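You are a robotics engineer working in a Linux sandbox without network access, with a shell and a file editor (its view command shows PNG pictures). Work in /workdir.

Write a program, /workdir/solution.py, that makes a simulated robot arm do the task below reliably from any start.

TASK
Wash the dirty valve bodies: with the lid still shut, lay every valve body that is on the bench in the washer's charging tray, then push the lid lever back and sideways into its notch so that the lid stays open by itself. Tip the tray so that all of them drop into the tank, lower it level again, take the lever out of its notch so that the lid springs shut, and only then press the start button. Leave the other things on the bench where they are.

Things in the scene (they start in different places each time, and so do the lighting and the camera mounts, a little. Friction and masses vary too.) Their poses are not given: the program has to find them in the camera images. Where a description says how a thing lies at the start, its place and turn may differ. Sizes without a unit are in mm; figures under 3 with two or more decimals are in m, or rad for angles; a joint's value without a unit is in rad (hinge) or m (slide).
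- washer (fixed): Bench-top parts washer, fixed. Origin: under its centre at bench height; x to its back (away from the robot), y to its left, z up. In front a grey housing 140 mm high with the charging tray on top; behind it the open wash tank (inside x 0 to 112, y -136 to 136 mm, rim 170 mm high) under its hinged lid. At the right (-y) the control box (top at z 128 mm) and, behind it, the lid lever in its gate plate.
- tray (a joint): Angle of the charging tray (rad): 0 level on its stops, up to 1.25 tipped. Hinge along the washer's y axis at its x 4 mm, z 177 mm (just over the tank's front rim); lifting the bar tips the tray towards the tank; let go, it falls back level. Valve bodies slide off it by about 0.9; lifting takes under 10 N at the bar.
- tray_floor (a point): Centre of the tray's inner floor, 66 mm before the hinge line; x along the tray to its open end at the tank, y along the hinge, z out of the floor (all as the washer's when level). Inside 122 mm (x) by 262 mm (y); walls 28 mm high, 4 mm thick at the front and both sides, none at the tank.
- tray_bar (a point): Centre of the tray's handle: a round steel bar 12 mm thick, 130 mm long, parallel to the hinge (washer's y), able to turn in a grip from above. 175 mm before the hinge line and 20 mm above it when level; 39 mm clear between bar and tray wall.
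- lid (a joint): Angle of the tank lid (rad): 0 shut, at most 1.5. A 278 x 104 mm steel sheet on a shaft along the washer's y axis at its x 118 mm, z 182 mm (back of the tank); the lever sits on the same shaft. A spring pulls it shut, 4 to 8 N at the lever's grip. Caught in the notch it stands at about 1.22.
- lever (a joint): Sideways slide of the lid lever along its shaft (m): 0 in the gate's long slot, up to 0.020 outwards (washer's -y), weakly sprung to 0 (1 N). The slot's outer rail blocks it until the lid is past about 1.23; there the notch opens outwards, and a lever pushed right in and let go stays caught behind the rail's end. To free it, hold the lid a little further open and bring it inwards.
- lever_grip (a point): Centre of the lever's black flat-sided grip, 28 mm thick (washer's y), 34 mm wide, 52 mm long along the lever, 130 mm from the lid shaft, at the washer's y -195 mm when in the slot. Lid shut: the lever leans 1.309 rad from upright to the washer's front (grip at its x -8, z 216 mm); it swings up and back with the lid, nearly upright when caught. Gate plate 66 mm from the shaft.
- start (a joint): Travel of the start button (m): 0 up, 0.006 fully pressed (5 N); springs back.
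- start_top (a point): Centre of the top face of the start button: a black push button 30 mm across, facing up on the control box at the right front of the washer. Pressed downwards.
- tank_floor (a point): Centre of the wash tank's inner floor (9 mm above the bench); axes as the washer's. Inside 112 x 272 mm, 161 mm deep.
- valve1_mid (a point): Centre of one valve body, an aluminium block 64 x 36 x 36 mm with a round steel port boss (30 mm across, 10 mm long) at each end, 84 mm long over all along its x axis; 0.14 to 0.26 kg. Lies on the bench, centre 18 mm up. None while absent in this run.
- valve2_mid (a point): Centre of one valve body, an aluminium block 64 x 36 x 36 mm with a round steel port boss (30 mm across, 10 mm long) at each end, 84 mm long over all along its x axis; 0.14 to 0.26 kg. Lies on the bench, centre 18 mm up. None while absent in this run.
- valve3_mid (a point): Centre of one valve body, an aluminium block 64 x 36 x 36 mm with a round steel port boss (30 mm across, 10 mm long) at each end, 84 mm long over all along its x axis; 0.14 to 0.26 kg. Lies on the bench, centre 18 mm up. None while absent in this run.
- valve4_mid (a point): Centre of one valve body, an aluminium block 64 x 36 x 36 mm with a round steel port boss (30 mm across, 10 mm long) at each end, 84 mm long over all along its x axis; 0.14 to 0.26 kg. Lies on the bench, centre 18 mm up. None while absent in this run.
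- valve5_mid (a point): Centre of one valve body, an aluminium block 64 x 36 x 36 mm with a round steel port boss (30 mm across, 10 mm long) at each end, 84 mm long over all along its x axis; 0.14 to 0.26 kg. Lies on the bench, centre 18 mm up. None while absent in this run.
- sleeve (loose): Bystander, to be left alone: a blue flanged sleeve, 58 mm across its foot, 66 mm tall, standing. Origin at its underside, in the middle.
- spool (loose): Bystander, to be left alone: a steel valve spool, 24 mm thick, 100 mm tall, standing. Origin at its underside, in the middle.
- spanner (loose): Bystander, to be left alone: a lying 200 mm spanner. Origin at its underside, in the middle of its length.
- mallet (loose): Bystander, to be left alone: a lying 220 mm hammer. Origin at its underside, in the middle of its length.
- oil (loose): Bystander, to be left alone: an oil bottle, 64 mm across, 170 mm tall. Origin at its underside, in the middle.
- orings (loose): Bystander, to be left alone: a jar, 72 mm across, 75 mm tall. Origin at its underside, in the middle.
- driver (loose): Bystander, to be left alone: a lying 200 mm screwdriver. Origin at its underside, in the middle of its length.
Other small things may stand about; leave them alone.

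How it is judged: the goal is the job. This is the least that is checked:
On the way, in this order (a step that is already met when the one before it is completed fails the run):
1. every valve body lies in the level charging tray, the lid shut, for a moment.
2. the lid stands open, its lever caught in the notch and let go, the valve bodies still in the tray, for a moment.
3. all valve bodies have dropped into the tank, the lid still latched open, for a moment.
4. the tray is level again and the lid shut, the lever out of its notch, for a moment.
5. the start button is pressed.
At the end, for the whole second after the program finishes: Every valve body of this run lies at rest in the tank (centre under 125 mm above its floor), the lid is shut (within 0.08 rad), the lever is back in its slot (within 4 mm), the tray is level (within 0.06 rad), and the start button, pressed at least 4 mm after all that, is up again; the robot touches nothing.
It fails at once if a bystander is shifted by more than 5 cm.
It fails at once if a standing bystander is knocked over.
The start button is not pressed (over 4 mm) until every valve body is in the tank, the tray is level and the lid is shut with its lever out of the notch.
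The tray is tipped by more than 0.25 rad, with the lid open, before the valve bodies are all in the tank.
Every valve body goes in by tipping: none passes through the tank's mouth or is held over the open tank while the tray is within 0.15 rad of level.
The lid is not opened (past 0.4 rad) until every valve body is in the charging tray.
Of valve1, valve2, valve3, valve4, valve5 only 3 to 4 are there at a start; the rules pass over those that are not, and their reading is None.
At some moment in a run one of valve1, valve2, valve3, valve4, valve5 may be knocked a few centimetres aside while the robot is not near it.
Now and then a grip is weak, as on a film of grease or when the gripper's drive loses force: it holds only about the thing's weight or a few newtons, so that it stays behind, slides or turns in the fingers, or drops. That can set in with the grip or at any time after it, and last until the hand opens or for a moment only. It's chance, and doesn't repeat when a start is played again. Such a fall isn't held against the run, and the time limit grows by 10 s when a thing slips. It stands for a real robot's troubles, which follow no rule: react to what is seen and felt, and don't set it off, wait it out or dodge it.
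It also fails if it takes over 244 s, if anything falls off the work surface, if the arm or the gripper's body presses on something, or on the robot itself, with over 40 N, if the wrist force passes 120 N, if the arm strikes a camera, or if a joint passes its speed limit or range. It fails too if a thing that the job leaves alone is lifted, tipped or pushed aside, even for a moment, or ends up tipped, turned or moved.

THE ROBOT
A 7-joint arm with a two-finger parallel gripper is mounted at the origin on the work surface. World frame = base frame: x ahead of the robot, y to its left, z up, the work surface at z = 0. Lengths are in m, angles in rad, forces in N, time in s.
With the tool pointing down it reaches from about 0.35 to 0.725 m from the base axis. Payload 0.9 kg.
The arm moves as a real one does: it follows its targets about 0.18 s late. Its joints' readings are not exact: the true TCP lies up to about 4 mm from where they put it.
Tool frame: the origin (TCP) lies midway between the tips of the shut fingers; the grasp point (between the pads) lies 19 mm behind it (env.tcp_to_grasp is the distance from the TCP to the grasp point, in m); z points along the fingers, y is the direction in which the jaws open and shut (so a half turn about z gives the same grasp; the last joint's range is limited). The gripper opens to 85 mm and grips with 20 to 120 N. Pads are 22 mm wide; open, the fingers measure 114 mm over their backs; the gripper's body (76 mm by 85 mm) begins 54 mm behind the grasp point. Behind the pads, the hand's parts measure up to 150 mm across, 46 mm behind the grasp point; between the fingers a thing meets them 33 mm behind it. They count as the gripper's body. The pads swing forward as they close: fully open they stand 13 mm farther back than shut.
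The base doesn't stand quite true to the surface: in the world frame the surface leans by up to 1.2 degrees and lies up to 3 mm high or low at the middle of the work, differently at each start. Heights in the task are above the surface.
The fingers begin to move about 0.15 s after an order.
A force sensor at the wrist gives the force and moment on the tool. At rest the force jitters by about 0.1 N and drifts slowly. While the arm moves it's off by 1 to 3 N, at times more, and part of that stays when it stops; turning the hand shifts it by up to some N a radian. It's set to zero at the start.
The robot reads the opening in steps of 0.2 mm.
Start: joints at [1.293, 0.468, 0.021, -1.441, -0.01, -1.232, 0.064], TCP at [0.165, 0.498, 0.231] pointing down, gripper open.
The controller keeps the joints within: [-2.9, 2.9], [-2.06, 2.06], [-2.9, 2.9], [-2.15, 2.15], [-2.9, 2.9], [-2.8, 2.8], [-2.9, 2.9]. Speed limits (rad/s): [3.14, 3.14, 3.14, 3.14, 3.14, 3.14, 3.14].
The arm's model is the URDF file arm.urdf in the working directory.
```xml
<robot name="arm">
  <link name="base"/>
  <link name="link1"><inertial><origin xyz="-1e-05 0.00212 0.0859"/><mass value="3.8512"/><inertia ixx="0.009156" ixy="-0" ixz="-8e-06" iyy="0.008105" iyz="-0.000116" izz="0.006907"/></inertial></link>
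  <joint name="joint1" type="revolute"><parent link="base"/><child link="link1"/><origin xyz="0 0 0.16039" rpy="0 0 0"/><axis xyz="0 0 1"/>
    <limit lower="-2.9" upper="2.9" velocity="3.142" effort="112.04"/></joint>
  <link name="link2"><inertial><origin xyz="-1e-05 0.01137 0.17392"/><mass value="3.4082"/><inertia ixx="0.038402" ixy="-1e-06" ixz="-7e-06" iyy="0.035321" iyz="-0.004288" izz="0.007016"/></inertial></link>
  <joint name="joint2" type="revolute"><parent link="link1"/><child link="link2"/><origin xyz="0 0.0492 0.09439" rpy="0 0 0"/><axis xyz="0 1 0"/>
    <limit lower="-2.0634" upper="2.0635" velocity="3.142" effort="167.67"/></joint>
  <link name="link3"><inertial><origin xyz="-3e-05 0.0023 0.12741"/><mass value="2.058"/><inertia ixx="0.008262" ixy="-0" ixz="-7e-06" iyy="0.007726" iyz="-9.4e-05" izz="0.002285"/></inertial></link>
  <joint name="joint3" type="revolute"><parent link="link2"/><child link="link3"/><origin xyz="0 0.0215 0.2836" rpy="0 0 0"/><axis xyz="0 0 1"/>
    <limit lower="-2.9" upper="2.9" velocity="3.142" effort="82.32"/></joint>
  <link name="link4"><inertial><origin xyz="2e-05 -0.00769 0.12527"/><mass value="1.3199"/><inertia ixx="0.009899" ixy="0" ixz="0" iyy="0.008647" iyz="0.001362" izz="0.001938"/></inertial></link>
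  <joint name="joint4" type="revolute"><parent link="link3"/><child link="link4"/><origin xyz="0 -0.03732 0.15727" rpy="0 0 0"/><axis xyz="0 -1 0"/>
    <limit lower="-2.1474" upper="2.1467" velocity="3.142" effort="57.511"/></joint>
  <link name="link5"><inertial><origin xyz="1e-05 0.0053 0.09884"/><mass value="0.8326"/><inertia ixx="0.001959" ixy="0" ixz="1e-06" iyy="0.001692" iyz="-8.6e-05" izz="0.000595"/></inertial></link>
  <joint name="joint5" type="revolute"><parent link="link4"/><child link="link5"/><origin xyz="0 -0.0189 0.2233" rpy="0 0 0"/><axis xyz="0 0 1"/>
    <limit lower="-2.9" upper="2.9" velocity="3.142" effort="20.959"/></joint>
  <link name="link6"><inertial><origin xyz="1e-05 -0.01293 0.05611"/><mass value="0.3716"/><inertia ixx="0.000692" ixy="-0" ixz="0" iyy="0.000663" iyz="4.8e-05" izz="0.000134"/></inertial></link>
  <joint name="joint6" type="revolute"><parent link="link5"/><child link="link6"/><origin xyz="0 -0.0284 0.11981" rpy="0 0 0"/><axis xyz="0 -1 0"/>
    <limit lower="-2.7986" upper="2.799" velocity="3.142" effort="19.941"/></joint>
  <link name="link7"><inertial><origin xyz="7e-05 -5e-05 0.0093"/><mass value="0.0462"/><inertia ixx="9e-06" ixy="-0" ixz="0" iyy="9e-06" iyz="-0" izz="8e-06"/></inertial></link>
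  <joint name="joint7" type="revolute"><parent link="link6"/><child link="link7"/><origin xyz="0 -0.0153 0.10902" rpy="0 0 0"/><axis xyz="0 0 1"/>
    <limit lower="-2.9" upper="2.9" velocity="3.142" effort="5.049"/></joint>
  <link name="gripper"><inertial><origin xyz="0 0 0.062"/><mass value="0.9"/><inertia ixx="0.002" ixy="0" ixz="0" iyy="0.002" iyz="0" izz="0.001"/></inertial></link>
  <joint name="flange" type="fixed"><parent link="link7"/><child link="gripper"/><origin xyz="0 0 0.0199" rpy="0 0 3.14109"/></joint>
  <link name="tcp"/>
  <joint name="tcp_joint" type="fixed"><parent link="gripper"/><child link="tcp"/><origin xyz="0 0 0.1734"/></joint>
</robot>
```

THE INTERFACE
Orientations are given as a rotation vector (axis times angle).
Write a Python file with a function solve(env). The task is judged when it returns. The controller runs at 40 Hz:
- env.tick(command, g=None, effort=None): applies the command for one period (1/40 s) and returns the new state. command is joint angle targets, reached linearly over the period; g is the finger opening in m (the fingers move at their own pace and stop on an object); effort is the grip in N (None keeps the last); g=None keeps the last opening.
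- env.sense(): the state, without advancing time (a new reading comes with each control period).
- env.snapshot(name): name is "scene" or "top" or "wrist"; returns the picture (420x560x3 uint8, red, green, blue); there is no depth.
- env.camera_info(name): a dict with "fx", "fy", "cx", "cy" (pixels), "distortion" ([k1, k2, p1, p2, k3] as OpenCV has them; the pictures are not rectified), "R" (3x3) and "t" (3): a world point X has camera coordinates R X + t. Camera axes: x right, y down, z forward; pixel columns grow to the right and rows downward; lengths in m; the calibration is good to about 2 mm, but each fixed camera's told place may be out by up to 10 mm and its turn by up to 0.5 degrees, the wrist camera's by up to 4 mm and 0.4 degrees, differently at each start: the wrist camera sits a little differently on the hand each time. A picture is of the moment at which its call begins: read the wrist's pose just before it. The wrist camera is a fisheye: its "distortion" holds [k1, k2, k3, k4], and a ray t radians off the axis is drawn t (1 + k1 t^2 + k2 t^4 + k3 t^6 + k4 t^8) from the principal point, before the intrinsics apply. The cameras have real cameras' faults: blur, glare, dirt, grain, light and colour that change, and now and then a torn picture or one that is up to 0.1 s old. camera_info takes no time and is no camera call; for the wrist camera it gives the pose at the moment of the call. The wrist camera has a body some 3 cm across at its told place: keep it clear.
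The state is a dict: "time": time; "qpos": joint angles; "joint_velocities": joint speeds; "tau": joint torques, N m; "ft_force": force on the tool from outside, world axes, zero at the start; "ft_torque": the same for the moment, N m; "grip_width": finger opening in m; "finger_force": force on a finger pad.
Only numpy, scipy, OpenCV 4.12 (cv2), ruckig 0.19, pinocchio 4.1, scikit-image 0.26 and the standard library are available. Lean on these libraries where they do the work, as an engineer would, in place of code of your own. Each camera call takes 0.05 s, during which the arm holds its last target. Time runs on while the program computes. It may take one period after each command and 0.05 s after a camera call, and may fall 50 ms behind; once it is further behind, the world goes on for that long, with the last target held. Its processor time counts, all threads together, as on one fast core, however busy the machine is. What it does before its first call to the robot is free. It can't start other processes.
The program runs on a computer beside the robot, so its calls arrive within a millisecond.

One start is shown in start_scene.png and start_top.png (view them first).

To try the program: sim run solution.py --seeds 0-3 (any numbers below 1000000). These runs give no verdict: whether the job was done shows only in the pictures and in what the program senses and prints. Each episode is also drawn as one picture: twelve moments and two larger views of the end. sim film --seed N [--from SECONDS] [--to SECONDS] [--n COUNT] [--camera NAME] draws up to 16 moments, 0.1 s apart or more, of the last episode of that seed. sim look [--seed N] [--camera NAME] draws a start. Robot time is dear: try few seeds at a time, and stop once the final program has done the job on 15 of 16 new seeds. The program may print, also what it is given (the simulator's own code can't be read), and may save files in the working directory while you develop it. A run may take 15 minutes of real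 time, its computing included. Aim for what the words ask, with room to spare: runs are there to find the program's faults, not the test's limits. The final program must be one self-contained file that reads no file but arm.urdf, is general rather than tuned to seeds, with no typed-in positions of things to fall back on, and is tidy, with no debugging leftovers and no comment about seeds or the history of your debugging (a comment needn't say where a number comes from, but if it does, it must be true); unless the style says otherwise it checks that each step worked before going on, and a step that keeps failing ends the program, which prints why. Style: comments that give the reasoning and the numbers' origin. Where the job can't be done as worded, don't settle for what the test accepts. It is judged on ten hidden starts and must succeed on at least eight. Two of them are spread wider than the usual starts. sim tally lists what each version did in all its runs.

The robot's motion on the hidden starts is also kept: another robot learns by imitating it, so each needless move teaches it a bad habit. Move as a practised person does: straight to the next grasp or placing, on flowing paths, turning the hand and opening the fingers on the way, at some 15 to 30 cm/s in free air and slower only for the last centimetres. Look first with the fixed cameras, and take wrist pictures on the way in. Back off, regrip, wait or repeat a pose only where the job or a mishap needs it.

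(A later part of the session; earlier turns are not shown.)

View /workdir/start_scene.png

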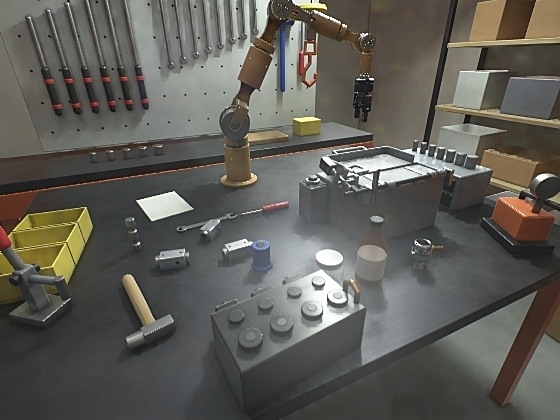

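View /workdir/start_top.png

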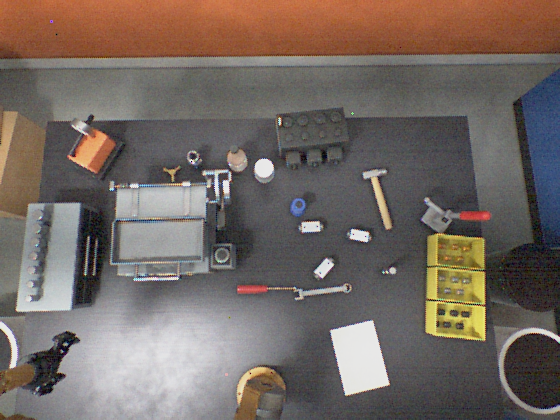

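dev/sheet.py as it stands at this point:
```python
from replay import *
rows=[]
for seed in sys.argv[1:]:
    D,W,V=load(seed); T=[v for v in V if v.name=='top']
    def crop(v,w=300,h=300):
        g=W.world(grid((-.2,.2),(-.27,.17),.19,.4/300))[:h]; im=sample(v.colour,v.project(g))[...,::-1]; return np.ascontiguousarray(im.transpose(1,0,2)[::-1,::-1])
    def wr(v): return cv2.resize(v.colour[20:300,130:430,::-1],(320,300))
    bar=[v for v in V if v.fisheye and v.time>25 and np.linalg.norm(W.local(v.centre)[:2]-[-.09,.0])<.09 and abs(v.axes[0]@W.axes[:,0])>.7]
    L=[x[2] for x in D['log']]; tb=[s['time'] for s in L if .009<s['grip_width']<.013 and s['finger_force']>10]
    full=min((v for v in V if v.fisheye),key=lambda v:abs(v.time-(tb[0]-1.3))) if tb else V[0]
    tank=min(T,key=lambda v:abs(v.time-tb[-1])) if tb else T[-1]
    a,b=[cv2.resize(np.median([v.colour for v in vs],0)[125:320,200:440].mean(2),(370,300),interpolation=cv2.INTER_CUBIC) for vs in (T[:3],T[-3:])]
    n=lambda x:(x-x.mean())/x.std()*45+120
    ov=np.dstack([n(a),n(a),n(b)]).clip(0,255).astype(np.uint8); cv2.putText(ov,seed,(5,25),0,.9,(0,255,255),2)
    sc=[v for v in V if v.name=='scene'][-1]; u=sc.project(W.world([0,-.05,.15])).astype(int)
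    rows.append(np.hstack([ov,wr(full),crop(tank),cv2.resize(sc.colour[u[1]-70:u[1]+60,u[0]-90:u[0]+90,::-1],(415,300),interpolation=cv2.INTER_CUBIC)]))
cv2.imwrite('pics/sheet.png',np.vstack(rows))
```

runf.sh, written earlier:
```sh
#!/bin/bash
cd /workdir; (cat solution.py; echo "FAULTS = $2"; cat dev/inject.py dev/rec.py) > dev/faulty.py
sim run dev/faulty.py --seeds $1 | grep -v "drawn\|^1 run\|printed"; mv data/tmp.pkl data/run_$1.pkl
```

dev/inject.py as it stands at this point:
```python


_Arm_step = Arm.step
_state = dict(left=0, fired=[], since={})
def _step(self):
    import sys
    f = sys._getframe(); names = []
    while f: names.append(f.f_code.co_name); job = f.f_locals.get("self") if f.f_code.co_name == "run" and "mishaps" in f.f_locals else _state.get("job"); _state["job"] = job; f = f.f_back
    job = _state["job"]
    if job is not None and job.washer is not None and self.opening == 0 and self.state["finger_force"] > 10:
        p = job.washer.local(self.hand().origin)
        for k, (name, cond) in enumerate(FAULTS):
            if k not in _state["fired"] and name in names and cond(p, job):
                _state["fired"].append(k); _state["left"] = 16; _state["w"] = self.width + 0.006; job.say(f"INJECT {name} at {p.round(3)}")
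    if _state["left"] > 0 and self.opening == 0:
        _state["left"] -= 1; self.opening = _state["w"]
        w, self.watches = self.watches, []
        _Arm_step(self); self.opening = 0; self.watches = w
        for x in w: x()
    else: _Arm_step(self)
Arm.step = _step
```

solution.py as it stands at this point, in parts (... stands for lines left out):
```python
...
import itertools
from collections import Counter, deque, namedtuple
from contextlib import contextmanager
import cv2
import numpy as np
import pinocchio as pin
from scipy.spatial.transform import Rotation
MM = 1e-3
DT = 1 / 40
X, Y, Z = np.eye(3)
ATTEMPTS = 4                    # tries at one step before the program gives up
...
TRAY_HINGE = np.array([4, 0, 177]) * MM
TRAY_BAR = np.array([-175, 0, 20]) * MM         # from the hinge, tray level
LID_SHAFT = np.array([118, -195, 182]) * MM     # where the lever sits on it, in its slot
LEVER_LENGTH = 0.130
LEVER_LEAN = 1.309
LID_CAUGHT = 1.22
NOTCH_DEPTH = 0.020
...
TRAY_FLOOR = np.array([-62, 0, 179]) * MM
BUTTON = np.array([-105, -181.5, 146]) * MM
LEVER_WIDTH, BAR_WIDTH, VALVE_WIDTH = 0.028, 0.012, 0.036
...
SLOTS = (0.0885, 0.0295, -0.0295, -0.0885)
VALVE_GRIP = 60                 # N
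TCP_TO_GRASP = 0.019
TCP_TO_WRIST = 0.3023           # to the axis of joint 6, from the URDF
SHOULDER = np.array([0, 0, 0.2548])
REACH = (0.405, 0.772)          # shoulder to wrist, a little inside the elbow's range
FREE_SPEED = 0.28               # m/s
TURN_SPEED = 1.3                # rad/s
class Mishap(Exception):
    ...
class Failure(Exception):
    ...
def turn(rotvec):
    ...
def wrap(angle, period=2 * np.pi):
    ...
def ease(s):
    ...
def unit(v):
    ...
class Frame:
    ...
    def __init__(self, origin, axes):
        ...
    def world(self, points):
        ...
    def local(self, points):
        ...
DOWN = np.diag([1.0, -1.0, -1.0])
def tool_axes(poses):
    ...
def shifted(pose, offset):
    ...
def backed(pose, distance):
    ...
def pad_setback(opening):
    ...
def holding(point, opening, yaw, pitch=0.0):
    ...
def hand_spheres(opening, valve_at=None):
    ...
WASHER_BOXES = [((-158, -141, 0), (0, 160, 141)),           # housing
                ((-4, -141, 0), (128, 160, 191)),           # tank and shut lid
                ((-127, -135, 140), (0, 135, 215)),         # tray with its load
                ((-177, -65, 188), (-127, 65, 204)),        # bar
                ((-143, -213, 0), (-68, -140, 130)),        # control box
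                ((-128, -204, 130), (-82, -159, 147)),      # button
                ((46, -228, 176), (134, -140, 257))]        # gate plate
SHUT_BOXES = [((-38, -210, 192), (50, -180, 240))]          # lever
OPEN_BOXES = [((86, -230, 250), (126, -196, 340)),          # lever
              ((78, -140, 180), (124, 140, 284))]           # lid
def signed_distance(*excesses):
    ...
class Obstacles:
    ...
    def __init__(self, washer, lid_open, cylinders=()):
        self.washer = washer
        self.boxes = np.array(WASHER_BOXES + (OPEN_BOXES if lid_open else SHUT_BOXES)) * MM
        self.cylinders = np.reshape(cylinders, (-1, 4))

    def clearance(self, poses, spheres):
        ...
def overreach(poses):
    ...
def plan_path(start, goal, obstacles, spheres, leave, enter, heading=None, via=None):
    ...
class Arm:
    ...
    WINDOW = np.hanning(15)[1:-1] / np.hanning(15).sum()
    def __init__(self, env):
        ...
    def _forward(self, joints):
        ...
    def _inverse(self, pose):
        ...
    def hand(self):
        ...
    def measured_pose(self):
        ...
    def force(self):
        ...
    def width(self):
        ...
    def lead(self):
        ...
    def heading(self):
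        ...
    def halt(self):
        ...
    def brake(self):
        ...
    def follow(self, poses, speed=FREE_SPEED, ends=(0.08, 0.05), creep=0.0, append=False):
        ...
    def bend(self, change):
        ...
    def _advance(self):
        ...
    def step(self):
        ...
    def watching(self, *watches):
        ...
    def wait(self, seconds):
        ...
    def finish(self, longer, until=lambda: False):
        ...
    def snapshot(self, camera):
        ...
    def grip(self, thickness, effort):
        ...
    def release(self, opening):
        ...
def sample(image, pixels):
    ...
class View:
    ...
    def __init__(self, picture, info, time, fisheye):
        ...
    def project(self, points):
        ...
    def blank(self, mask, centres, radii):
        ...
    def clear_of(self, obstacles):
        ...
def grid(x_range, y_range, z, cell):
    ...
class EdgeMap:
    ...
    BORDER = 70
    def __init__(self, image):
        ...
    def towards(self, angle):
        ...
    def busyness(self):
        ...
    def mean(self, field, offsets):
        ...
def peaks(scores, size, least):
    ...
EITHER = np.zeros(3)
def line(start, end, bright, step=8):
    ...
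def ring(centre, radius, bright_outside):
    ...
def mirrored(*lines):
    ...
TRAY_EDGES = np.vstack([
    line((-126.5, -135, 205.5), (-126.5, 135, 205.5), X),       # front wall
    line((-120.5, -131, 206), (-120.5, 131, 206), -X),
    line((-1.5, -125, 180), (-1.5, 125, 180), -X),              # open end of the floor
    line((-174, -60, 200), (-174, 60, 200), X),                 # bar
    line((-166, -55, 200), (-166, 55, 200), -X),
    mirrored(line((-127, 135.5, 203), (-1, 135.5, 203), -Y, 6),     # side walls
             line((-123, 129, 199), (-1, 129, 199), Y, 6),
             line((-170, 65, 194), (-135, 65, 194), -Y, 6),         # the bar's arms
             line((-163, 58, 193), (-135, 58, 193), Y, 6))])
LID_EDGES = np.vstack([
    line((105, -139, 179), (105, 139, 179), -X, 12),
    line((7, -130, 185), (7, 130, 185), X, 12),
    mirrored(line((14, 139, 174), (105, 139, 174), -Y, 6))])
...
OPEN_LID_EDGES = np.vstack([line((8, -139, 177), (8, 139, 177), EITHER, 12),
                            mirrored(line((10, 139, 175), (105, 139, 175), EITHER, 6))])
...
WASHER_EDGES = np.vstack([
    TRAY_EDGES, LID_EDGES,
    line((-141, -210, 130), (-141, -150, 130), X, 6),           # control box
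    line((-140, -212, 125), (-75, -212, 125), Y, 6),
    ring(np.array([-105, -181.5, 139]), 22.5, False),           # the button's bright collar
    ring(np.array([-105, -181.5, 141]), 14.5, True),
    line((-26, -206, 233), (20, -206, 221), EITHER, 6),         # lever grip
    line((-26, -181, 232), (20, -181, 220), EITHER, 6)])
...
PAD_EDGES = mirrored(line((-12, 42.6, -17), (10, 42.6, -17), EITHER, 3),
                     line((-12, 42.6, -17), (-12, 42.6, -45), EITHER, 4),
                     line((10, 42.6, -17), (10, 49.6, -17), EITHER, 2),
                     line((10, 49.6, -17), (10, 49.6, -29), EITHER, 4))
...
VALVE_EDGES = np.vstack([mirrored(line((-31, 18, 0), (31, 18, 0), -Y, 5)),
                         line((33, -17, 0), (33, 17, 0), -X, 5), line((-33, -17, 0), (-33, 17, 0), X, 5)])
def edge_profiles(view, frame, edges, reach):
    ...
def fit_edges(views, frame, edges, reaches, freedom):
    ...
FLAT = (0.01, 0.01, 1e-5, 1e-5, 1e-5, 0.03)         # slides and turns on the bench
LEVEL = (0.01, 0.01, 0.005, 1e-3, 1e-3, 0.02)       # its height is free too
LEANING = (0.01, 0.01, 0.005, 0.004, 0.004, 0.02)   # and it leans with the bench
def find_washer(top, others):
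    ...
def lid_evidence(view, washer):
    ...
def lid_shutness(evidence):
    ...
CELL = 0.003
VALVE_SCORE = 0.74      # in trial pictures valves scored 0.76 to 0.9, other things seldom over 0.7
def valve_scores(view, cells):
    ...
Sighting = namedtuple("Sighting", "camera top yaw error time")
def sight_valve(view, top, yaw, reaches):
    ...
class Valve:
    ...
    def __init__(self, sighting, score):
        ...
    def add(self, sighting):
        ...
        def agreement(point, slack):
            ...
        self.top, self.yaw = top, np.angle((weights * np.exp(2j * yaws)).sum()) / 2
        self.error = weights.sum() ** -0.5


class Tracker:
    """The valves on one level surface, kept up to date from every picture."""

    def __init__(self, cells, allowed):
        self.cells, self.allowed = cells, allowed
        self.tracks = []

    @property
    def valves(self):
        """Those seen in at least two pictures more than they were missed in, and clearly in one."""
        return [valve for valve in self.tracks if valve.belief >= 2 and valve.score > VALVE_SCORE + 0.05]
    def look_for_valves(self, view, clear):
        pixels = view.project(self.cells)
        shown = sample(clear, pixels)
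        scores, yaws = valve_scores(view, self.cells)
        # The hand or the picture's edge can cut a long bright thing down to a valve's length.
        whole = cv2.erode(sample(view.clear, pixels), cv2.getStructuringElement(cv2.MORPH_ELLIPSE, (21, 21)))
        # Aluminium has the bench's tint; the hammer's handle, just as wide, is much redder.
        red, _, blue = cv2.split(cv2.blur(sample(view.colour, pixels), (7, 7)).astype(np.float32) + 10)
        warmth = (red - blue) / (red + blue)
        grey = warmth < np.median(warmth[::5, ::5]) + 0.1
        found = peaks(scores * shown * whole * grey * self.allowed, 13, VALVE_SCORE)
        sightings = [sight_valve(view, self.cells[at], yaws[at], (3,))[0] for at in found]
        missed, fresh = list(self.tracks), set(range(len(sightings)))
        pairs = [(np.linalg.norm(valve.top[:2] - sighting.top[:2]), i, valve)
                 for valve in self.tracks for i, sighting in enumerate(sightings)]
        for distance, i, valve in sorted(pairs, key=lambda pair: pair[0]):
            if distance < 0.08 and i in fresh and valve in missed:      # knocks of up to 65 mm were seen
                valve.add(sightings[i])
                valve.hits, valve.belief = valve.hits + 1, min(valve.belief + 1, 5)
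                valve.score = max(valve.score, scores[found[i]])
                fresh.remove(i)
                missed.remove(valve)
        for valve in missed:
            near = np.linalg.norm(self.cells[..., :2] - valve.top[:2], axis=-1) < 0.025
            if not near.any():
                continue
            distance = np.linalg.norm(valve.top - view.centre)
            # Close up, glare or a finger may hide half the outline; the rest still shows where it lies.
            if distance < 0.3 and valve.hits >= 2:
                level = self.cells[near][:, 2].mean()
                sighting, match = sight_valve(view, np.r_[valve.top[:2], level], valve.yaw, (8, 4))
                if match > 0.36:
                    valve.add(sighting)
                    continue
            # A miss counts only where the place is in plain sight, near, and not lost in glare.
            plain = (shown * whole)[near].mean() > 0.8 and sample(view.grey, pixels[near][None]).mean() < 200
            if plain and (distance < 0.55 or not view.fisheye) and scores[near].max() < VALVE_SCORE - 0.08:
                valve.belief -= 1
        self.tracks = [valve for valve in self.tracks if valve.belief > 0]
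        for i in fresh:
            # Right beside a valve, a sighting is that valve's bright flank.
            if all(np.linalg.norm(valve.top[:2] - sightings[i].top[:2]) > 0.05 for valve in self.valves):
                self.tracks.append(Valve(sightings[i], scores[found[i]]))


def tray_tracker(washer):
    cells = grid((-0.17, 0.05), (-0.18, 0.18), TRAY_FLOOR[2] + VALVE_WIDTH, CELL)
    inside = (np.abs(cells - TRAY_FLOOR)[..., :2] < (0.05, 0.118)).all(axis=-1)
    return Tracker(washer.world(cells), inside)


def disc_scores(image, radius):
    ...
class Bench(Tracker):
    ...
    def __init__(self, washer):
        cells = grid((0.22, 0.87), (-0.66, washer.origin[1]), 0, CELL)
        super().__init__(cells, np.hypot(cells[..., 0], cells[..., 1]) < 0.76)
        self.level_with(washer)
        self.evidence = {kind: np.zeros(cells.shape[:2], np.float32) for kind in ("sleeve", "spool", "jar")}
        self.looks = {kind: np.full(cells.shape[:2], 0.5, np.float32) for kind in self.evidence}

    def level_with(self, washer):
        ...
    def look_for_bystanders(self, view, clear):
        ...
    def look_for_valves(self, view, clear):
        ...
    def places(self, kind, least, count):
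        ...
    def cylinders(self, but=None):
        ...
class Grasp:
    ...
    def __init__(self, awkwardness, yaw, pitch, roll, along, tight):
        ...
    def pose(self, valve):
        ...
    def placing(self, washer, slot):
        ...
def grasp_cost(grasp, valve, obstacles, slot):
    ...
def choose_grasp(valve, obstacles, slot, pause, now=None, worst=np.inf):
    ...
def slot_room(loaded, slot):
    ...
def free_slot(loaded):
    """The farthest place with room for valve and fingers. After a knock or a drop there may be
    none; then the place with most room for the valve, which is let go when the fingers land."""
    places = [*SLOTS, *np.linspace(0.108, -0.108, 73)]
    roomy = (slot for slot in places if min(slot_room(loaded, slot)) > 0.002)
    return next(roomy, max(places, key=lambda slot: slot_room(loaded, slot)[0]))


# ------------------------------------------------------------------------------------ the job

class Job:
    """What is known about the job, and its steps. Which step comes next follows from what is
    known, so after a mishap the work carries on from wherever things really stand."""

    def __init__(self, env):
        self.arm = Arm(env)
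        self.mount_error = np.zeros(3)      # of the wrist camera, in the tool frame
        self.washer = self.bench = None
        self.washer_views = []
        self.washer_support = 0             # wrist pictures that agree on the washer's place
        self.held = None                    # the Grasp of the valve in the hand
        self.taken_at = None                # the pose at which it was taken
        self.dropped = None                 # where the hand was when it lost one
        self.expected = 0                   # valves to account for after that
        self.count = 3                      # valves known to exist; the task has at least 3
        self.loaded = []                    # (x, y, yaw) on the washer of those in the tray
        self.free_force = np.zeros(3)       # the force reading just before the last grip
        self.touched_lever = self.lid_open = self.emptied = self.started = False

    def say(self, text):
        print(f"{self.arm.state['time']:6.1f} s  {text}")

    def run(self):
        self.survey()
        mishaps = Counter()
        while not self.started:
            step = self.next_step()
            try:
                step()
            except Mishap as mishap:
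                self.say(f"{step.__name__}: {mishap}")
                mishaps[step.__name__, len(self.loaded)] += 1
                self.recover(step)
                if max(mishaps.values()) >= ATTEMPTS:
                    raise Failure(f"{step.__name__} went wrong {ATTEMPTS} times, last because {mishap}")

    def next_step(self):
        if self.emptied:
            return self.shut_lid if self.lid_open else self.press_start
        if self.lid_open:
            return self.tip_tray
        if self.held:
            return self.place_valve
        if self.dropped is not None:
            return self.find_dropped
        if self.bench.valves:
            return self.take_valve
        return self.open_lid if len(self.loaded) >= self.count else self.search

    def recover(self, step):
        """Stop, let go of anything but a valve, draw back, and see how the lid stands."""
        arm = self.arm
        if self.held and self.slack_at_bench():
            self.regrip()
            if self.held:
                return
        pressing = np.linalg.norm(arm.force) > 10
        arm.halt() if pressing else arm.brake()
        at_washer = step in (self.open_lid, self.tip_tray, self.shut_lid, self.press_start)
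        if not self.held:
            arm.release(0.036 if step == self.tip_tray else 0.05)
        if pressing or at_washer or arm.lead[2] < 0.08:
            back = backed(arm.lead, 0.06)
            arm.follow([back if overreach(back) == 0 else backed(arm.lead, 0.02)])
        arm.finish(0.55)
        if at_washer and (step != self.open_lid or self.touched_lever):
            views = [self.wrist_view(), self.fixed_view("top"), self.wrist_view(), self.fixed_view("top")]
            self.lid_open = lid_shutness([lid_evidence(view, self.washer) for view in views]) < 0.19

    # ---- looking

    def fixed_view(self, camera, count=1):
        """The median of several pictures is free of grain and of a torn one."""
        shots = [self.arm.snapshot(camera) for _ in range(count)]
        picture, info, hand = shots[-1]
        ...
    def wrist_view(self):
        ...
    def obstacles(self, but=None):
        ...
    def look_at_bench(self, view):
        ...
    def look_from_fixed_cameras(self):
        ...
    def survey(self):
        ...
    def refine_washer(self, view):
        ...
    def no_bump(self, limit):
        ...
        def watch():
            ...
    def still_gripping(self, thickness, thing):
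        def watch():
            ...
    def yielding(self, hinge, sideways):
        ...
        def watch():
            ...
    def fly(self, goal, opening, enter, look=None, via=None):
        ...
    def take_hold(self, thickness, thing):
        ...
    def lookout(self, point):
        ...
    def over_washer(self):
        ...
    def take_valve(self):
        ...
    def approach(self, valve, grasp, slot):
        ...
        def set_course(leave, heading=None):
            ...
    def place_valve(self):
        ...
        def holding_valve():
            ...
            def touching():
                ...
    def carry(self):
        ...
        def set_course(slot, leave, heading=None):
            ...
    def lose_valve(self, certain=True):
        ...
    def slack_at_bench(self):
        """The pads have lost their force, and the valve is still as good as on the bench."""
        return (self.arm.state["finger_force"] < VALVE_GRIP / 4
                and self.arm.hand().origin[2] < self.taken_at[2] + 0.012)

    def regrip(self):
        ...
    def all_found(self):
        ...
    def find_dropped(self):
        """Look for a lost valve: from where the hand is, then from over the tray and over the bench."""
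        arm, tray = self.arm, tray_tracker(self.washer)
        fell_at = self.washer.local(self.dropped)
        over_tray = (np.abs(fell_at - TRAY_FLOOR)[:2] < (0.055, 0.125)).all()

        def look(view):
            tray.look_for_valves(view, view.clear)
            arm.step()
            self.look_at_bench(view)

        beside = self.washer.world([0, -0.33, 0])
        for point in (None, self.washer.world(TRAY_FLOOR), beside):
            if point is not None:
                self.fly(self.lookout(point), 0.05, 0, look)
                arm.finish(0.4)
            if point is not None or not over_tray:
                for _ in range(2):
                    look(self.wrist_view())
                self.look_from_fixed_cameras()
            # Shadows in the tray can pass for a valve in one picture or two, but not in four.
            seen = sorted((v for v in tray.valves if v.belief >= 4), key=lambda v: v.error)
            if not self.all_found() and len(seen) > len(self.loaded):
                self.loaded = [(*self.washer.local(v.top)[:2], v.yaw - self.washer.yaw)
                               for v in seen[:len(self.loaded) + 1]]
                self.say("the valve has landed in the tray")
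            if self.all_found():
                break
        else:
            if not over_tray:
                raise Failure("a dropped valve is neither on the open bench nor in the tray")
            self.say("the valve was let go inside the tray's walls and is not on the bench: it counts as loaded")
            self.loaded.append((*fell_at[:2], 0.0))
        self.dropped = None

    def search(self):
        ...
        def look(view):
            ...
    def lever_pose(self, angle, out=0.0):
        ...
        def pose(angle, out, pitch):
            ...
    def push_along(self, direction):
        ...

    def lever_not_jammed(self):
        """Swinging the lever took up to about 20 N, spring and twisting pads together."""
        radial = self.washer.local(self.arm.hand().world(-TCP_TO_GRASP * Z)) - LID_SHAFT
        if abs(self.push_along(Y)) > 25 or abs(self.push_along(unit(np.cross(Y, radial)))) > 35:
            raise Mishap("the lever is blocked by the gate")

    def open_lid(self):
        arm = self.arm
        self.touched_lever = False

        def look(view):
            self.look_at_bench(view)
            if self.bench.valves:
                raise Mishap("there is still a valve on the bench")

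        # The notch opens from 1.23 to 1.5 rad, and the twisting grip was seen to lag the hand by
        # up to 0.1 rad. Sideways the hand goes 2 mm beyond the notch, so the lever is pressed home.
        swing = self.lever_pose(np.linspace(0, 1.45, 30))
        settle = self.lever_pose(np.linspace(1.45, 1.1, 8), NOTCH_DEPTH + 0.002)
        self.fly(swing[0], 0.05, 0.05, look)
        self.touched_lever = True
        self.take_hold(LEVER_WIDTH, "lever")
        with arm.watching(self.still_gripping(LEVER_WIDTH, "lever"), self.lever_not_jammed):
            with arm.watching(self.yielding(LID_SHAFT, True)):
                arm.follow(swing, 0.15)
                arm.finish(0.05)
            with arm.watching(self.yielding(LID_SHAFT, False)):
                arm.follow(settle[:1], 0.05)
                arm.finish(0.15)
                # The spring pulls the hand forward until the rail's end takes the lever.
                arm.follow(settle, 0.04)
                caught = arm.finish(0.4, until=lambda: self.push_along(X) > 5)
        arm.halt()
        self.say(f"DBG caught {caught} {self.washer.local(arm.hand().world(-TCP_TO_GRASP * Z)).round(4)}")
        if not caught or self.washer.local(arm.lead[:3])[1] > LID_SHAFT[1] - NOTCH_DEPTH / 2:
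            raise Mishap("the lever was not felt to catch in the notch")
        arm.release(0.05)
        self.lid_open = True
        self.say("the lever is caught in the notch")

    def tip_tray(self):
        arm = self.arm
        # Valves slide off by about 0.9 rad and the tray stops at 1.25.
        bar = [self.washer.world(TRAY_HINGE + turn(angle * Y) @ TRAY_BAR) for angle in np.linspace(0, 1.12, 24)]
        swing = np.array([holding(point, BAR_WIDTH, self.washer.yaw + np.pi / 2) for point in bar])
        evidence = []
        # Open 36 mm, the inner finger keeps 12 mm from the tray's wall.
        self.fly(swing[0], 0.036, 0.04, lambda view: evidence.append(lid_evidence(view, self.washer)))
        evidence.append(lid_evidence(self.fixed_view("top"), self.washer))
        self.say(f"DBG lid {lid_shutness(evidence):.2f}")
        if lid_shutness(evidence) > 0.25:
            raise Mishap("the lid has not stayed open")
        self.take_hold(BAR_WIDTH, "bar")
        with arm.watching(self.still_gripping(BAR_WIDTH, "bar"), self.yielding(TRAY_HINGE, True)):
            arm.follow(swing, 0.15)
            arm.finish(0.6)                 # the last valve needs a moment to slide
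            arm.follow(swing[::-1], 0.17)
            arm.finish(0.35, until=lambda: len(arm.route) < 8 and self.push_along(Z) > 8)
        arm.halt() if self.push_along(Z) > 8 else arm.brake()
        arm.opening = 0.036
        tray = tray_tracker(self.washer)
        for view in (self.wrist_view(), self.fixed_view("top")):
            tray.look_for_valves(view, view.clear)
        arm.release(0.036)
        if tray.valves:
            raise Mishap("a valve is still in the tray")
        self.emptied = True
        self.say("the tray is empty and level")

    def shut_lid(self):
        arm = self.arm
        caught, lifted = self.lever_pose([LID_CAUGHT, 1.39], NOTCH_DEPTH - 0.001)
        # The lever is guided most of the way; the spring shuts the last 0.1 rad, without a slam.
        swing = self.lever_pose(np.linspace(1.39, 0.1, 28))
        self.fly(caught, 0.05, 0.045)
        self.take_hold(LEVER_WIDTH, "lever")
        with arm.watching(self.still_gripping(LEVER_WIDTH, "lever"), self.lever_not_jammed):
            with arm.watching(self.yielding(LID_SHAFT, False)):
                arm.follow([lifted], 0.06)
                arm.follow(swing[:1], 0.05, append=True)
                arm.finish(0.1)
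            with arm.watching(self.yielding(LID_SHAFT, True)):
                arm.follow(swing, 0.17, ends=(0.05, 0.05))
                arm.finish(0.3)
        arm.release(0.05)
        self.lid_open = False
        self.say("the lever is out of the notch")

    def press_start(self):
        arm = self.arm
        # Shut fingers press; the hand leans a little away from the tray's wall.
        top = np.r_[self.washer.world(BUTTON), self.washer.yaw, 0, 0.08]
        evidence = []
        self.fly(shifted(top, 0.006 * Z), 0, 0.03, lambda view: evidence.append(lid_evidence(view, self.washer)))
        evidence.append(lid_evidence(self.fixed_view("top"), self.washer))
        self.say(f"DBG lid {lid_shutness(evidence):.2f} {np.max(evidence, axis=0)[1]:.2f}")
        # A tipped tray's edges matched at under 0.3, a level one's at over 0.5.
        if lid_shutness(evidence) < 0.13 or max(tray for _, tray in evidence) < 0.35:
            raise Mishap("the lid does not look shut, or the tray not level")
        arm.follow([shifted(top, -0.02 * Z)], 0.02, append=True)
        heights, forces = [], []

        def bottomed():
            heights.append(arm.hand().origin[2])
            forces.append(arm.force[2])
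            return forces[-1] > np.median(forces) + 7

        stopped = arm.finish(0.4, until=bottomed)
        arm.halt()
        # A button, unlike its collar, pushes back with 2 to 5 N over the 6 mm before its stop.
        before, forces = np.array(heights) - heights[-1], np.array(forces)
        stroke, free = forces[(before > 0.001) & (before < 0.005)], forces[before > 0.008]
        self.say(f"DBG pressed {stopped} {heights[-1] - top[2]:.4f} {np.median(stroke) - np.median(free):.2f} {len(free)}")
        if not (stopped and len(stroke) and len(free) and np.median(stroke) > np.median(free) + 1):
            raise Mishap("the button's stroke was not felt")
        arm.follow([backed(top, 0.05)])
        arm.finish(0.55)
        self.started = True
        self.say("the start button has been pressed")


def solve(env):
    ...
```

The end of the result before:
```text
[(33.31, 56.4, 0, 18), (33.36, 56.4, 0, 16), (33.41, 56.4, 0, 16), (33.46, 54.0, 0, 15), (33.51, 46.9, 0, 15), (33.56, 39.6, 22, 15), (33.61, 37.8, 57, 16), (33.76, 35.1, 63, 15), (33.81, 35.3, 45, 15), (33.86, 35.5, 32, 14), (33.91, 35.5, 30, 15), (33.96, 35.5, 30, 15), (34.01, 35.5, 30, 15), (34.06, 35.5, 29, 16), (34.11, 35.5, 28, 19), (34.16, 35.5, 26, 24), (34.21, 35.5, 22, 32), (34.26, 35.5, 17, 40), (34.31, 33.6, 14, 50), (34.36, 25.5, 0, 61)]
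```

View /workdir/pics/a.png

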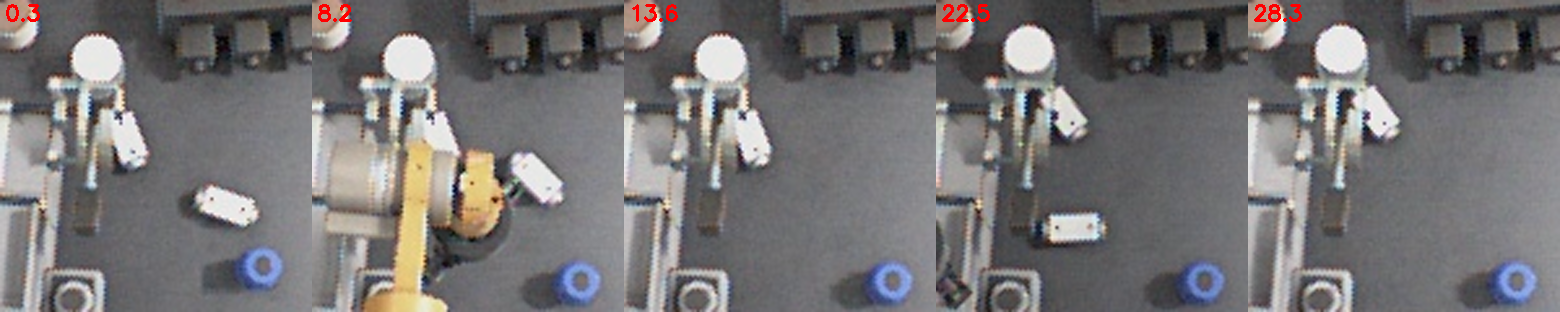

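```bash
cd /workdir; cp dev/ed.py dev/e.py; cat >> dev/e.py <<'PY'
rep('''< VALVE_GRIP / 4''','''< 0.6 * VALVE_GRIP''')
rep('''"""The pads have lost their force, and''','''"""The pads have lost much of their force, and''')
rep("self.boxes = np.array(WASHER_BOXES + (OPEN_BOXES if lid_open else SHUT_BOXES)) * MM","""lid = {True: OPEN_BOXES, False: SHUT_BOXES, None: OPEN_BOXES + SHUT_BOXES}[lid_open]
        self.boxes = np.array(WASHER_BOXES + lid) * MM""")
rep("        self.touched_lever = self.lid_open = self.emptied = self.started = False\n","        self.lid_open = False               # None while it is not known\n        self.emptied = self.started = False\n")
rep('''        if self.emptied:
            return self.shut_lid''','''        if self.lid_open is None:
            return self.check_lid
        if self.emptied:
            return self.shut_lid''')
rep("Stop, let go of anything but a valve, draw back, and see how the lid stands.","Stop, let go of anything but a valve, and draw back from whatever is near.")
between("        at_washer = step in (","    # ---- looking",'''        if not self.held:
            arm.release(0.036 if step == self.tip_tray else 0.05)
        if pressing or arm.lead[2] < 0.08 or self.lid_open is None:
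            arm.follow([max((backed(arm.lead, d) for d in (0.06, 0.04, 0.02)), key=lambda pose: -overreach(pose))])
        arm.finish(0.55)

''')
rep("        self.touched_lever = False\n","")
rep("        self.touched_lever = True\n","        self.lid_open = None\n")
rep('''        self.fly(caught, 0.05, 0.045)
''','''        self.fly(caught, 0.05, 0.045)
        self.lid_open = None
''')
rep('''            raise Mishap("the lid has not stayed open")''','''            self.lid_open = None
            raise Mishap("the lid has not stayed open")''')
rep('''            raise Mishap("the lid does not look shut''','''            self.lid_open = None
            raise Mishap("the lid does not look shut''')
rep('''    def open_lid(self):''','''    def check_lid(self):
        """See how the lid stands, from over the tray's right end: close to both lever and bar."""
        self.fly(self.lookout(self.washer.world(TRAY_FLOOR - 0.1 * Y)), 0.05, 0)
        self.arm.finish(0.3)
        views = [self.wrist_view() for _ in range(3)] + [self.fixed_view("top")]
        self.say(f"DBG check {[np.round(lid_evidence(view, self.washer), 2) for view in views]}")
        self.lid_open = bool(lid_shutness([lid_evidence(view, self.washer) for view in views]) < 0.19)

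    def open_lid(self):''')
rep("    def __init__(self, cells, allowed):\n        self.cells, self.allowed = cells, allowed\n",'''    def __init__(self, cells, allowed, spacing):
        self.cells, self.allowed = cells, allowed
        self.spacing = spacing      # a sighting nearer than this to a valve is that valve's bright flank
''')
rep("            # Right beside a valve, a sighting is that valve's bright flank.\n","")
rep("sightings[i].top[:2]) > 0.05 ","sightings[i].top[:2]) > self.spacing ")
rep("Tracker(washer.world(cells), inside)","Tracker(washer.world(cells), inside, 0.033)")
rep("cells[..., 1]) < 0.76)","cells[..., 1]) < 0.76, 0.05)")
between("        beside = self.washer.world([0, -0.33, 0])","            if point is not None:",'''        lookouts = [self.washer.world(TRAY_FLOOR)] + [self.washer.world([0, -0.33, 0])] * (not over_tray)
        for point in [None] * (not over_tray) + lookouts:
''')
between("            if point is not None or not over_tray:","            # Shadows",'''            for _ in range(2):
                look(self.wrist_view())
            self.look_from_fixed_cameras()
''')
rep("over_tray = (np.abs(fell_at - TRAY_FLOOR)[:2] < (0.055, 0.125)).all()","over_tray = bool((np.abs(fell_at - TRAY_FLOOR)[:2] < (0.055, 0.125)).all())")
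open('solution.py','w').write(s)
PY
python dev/e.py; sed -i 's/self.width + 0.006/self.width + (0.006 if name=="place_valve" else 0.022)/' dev/inject.py
dev/runf.sh 12 '[("open_lid",lambda p,j:p[1]<-.21),("tip_tray",lambda p,j:p[2]>.25),("shut_lid",lambda p,j:p[0]>.112),("shut_lid",lambda p,j:p[0]<.08)]'
dev/runf.sh 13 '[("place_valve",lambda p,j:len(j.loaded)==1 and p[1]>-.07),("open_lid",lambda p,j:p[0]>.05),("tip_tray",lambda p,j:p[2]>.32)]'; python dev/sheet.py 12 13
```

View /workdir/pics/sheet.png

```text
seed 12: ran (50.91 s, 0.38 s of it while the program computed)
  peaks (forces smoothed over 0.04 s; joint_speed as a share of its limit): {'wrist_N': 24.35, 'joint_speed': 0.64}
       4.9 s  DBG valve at [ 0.5593 -0.1674  0.04  ] w [ 0.041 -0.367  0.036] yaw 1.24 err 0.0009 grasp 1.26 0.0 0.0 0.056 [ 0.     0.    -0.008] cost 0.0
       9.6 s  DBG touch True -0.0004 slot 0.088 []
       9.7 s  valve 1 lies in the tray
      12.9 s  DBG valve at [ 0.3772 -0.2865  0.0394] w [-0.134 -0.496  0.034] yaw 1.54 err 0.0010 grasp -1.51 0.0 0.0 0.056 [ 0.     0.    -0.008] cost 0.0
      17.6 s  DBG touch True -0.0003 slot 0.029 [[-0.062, 0.088, 0.0]]
      17.8 s  valve 2 lies in the tray
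      21.0 s  DBG valve at [ 0.6883 -0.03    0.0381] w [ 0.162 -0.222  0.035] yaw 0.66 err 0.0015 grasp 0.43 0.4 0.3 0.059 [0.01  0.    0.003] cost 0.0
      25.5 s  DBG touch True -0.0016 slot -0.029 [[-0.062, 0.088, 0.0], [-0.062, 0.03, 0.0]]
      25.7 s  valve 3 lies in the tray
      30.1 s  INJECT open_lid at [ 0.133 -0.211  0.298]
      30.8 s  DBG caught True [ 0.1182 -0.2146  0.3205]
      31.0 s  the lever is caught in the notch
      33.2 s  DBG lid -0.29
      35.0 s  INJECT tip_tray at [-0.145 -0.     0.253]
      38.1 s  the tray is empty and level
      41.6 s  INJECT shut_lid at [ 0.112 -0.214  0.299]
      42.3 s  shut_lid: the lever slipped out of the fingers
      46.0 s  DBG check [array([0.48, 0.64]), array([0.5 , 0.63]), array([0.49, 0.64]), array([0., 0.])]
      47.2 s  DBG lid 0.47 0.64
      48.2 s  DBG pressed True -0.0037 3.16 23
      49.3 s  the start button has been pressed
seed 13: ran (59.67 s, 0.27 s of it while the program computed)
  peaks (forces smoothed over 0.04 s; joint_speed as a share of its limit): {'wrist_N': 51.29, 'joint_speed': 0.6}
       4.7 s  DBG valve at [ 0.5234 -0.1946  0.0409] w [ 0.009 -0.471  0.037] yaw 0.55 err 0.0017 grasp 0.52 0.0 0.0 0.056 [ 0.     0.    -0.008] cost 0.0
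       9.7 s  DBG touch True -0.0001 slot 0.088 []
       9.8 s  valve 1 lies in the tray
      13.7 s  DBG valve at [ 0.5325 -0.3424  0.0387] w [ 0.025 -0.618  0.036] yaw -0.49 err 0.0009 grasp -0.49 0.0 0.0 0.056 [ 0.     0.    -0.008] cost 0.0
      17.4 s  INJECT place_valve at [-0.051 -0.054  0.295]
      18.2 s  place_valve: the valve slipped out of the fingers
      21.0 s  the valve was let go inside the tray's walls and is not on the bench: it counts as loaded
      24.0 s  DBG valve at [ 0.4401 -0.2815  0.041 ] w [-0.07  -0.561  0.036] yaw 1.03 err 0.0013 grasp 1.06 0.0 0.0 0.056 [ 0.     0.    -0.008] cost 0.0
      28.7 s  DBG touch True -0.0004 slot -0.029 [[-0.062, 0.088, 0.0], [-0.061, 0.029, 0.0]]
      28.9 s  valve 3 lies in the tray
      32.2 s  INJECT open_lid at [ 0.052 -0.196  0.277]
      32.9 s  open_lid: the lever slipped out of the fingers
      36.6 s  DBG check [array([0.44, 0.6 ]), array([0.43, 0.6 ]), array([0.42, 0.58]), array([0.47, 0.39])]
      41.5 s  DBG caught True [ 0.1169 -0.2155  0.3164]
      41.7 s  the lever is caught in the notch
      43.9 s  DBG lid -0.27
      46.5 s  INJECT tip_tray at [-0.07 -0.    0.32]
      48.9 s  the tray is empty and level
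      54.5 s  the lever is out of the notch
      55.8 s  DBG lid 0.47 0.66
      56.9 s  DBG pressed True -0.0053 3.59 24
      58.0 s  the start button has been pressed
```

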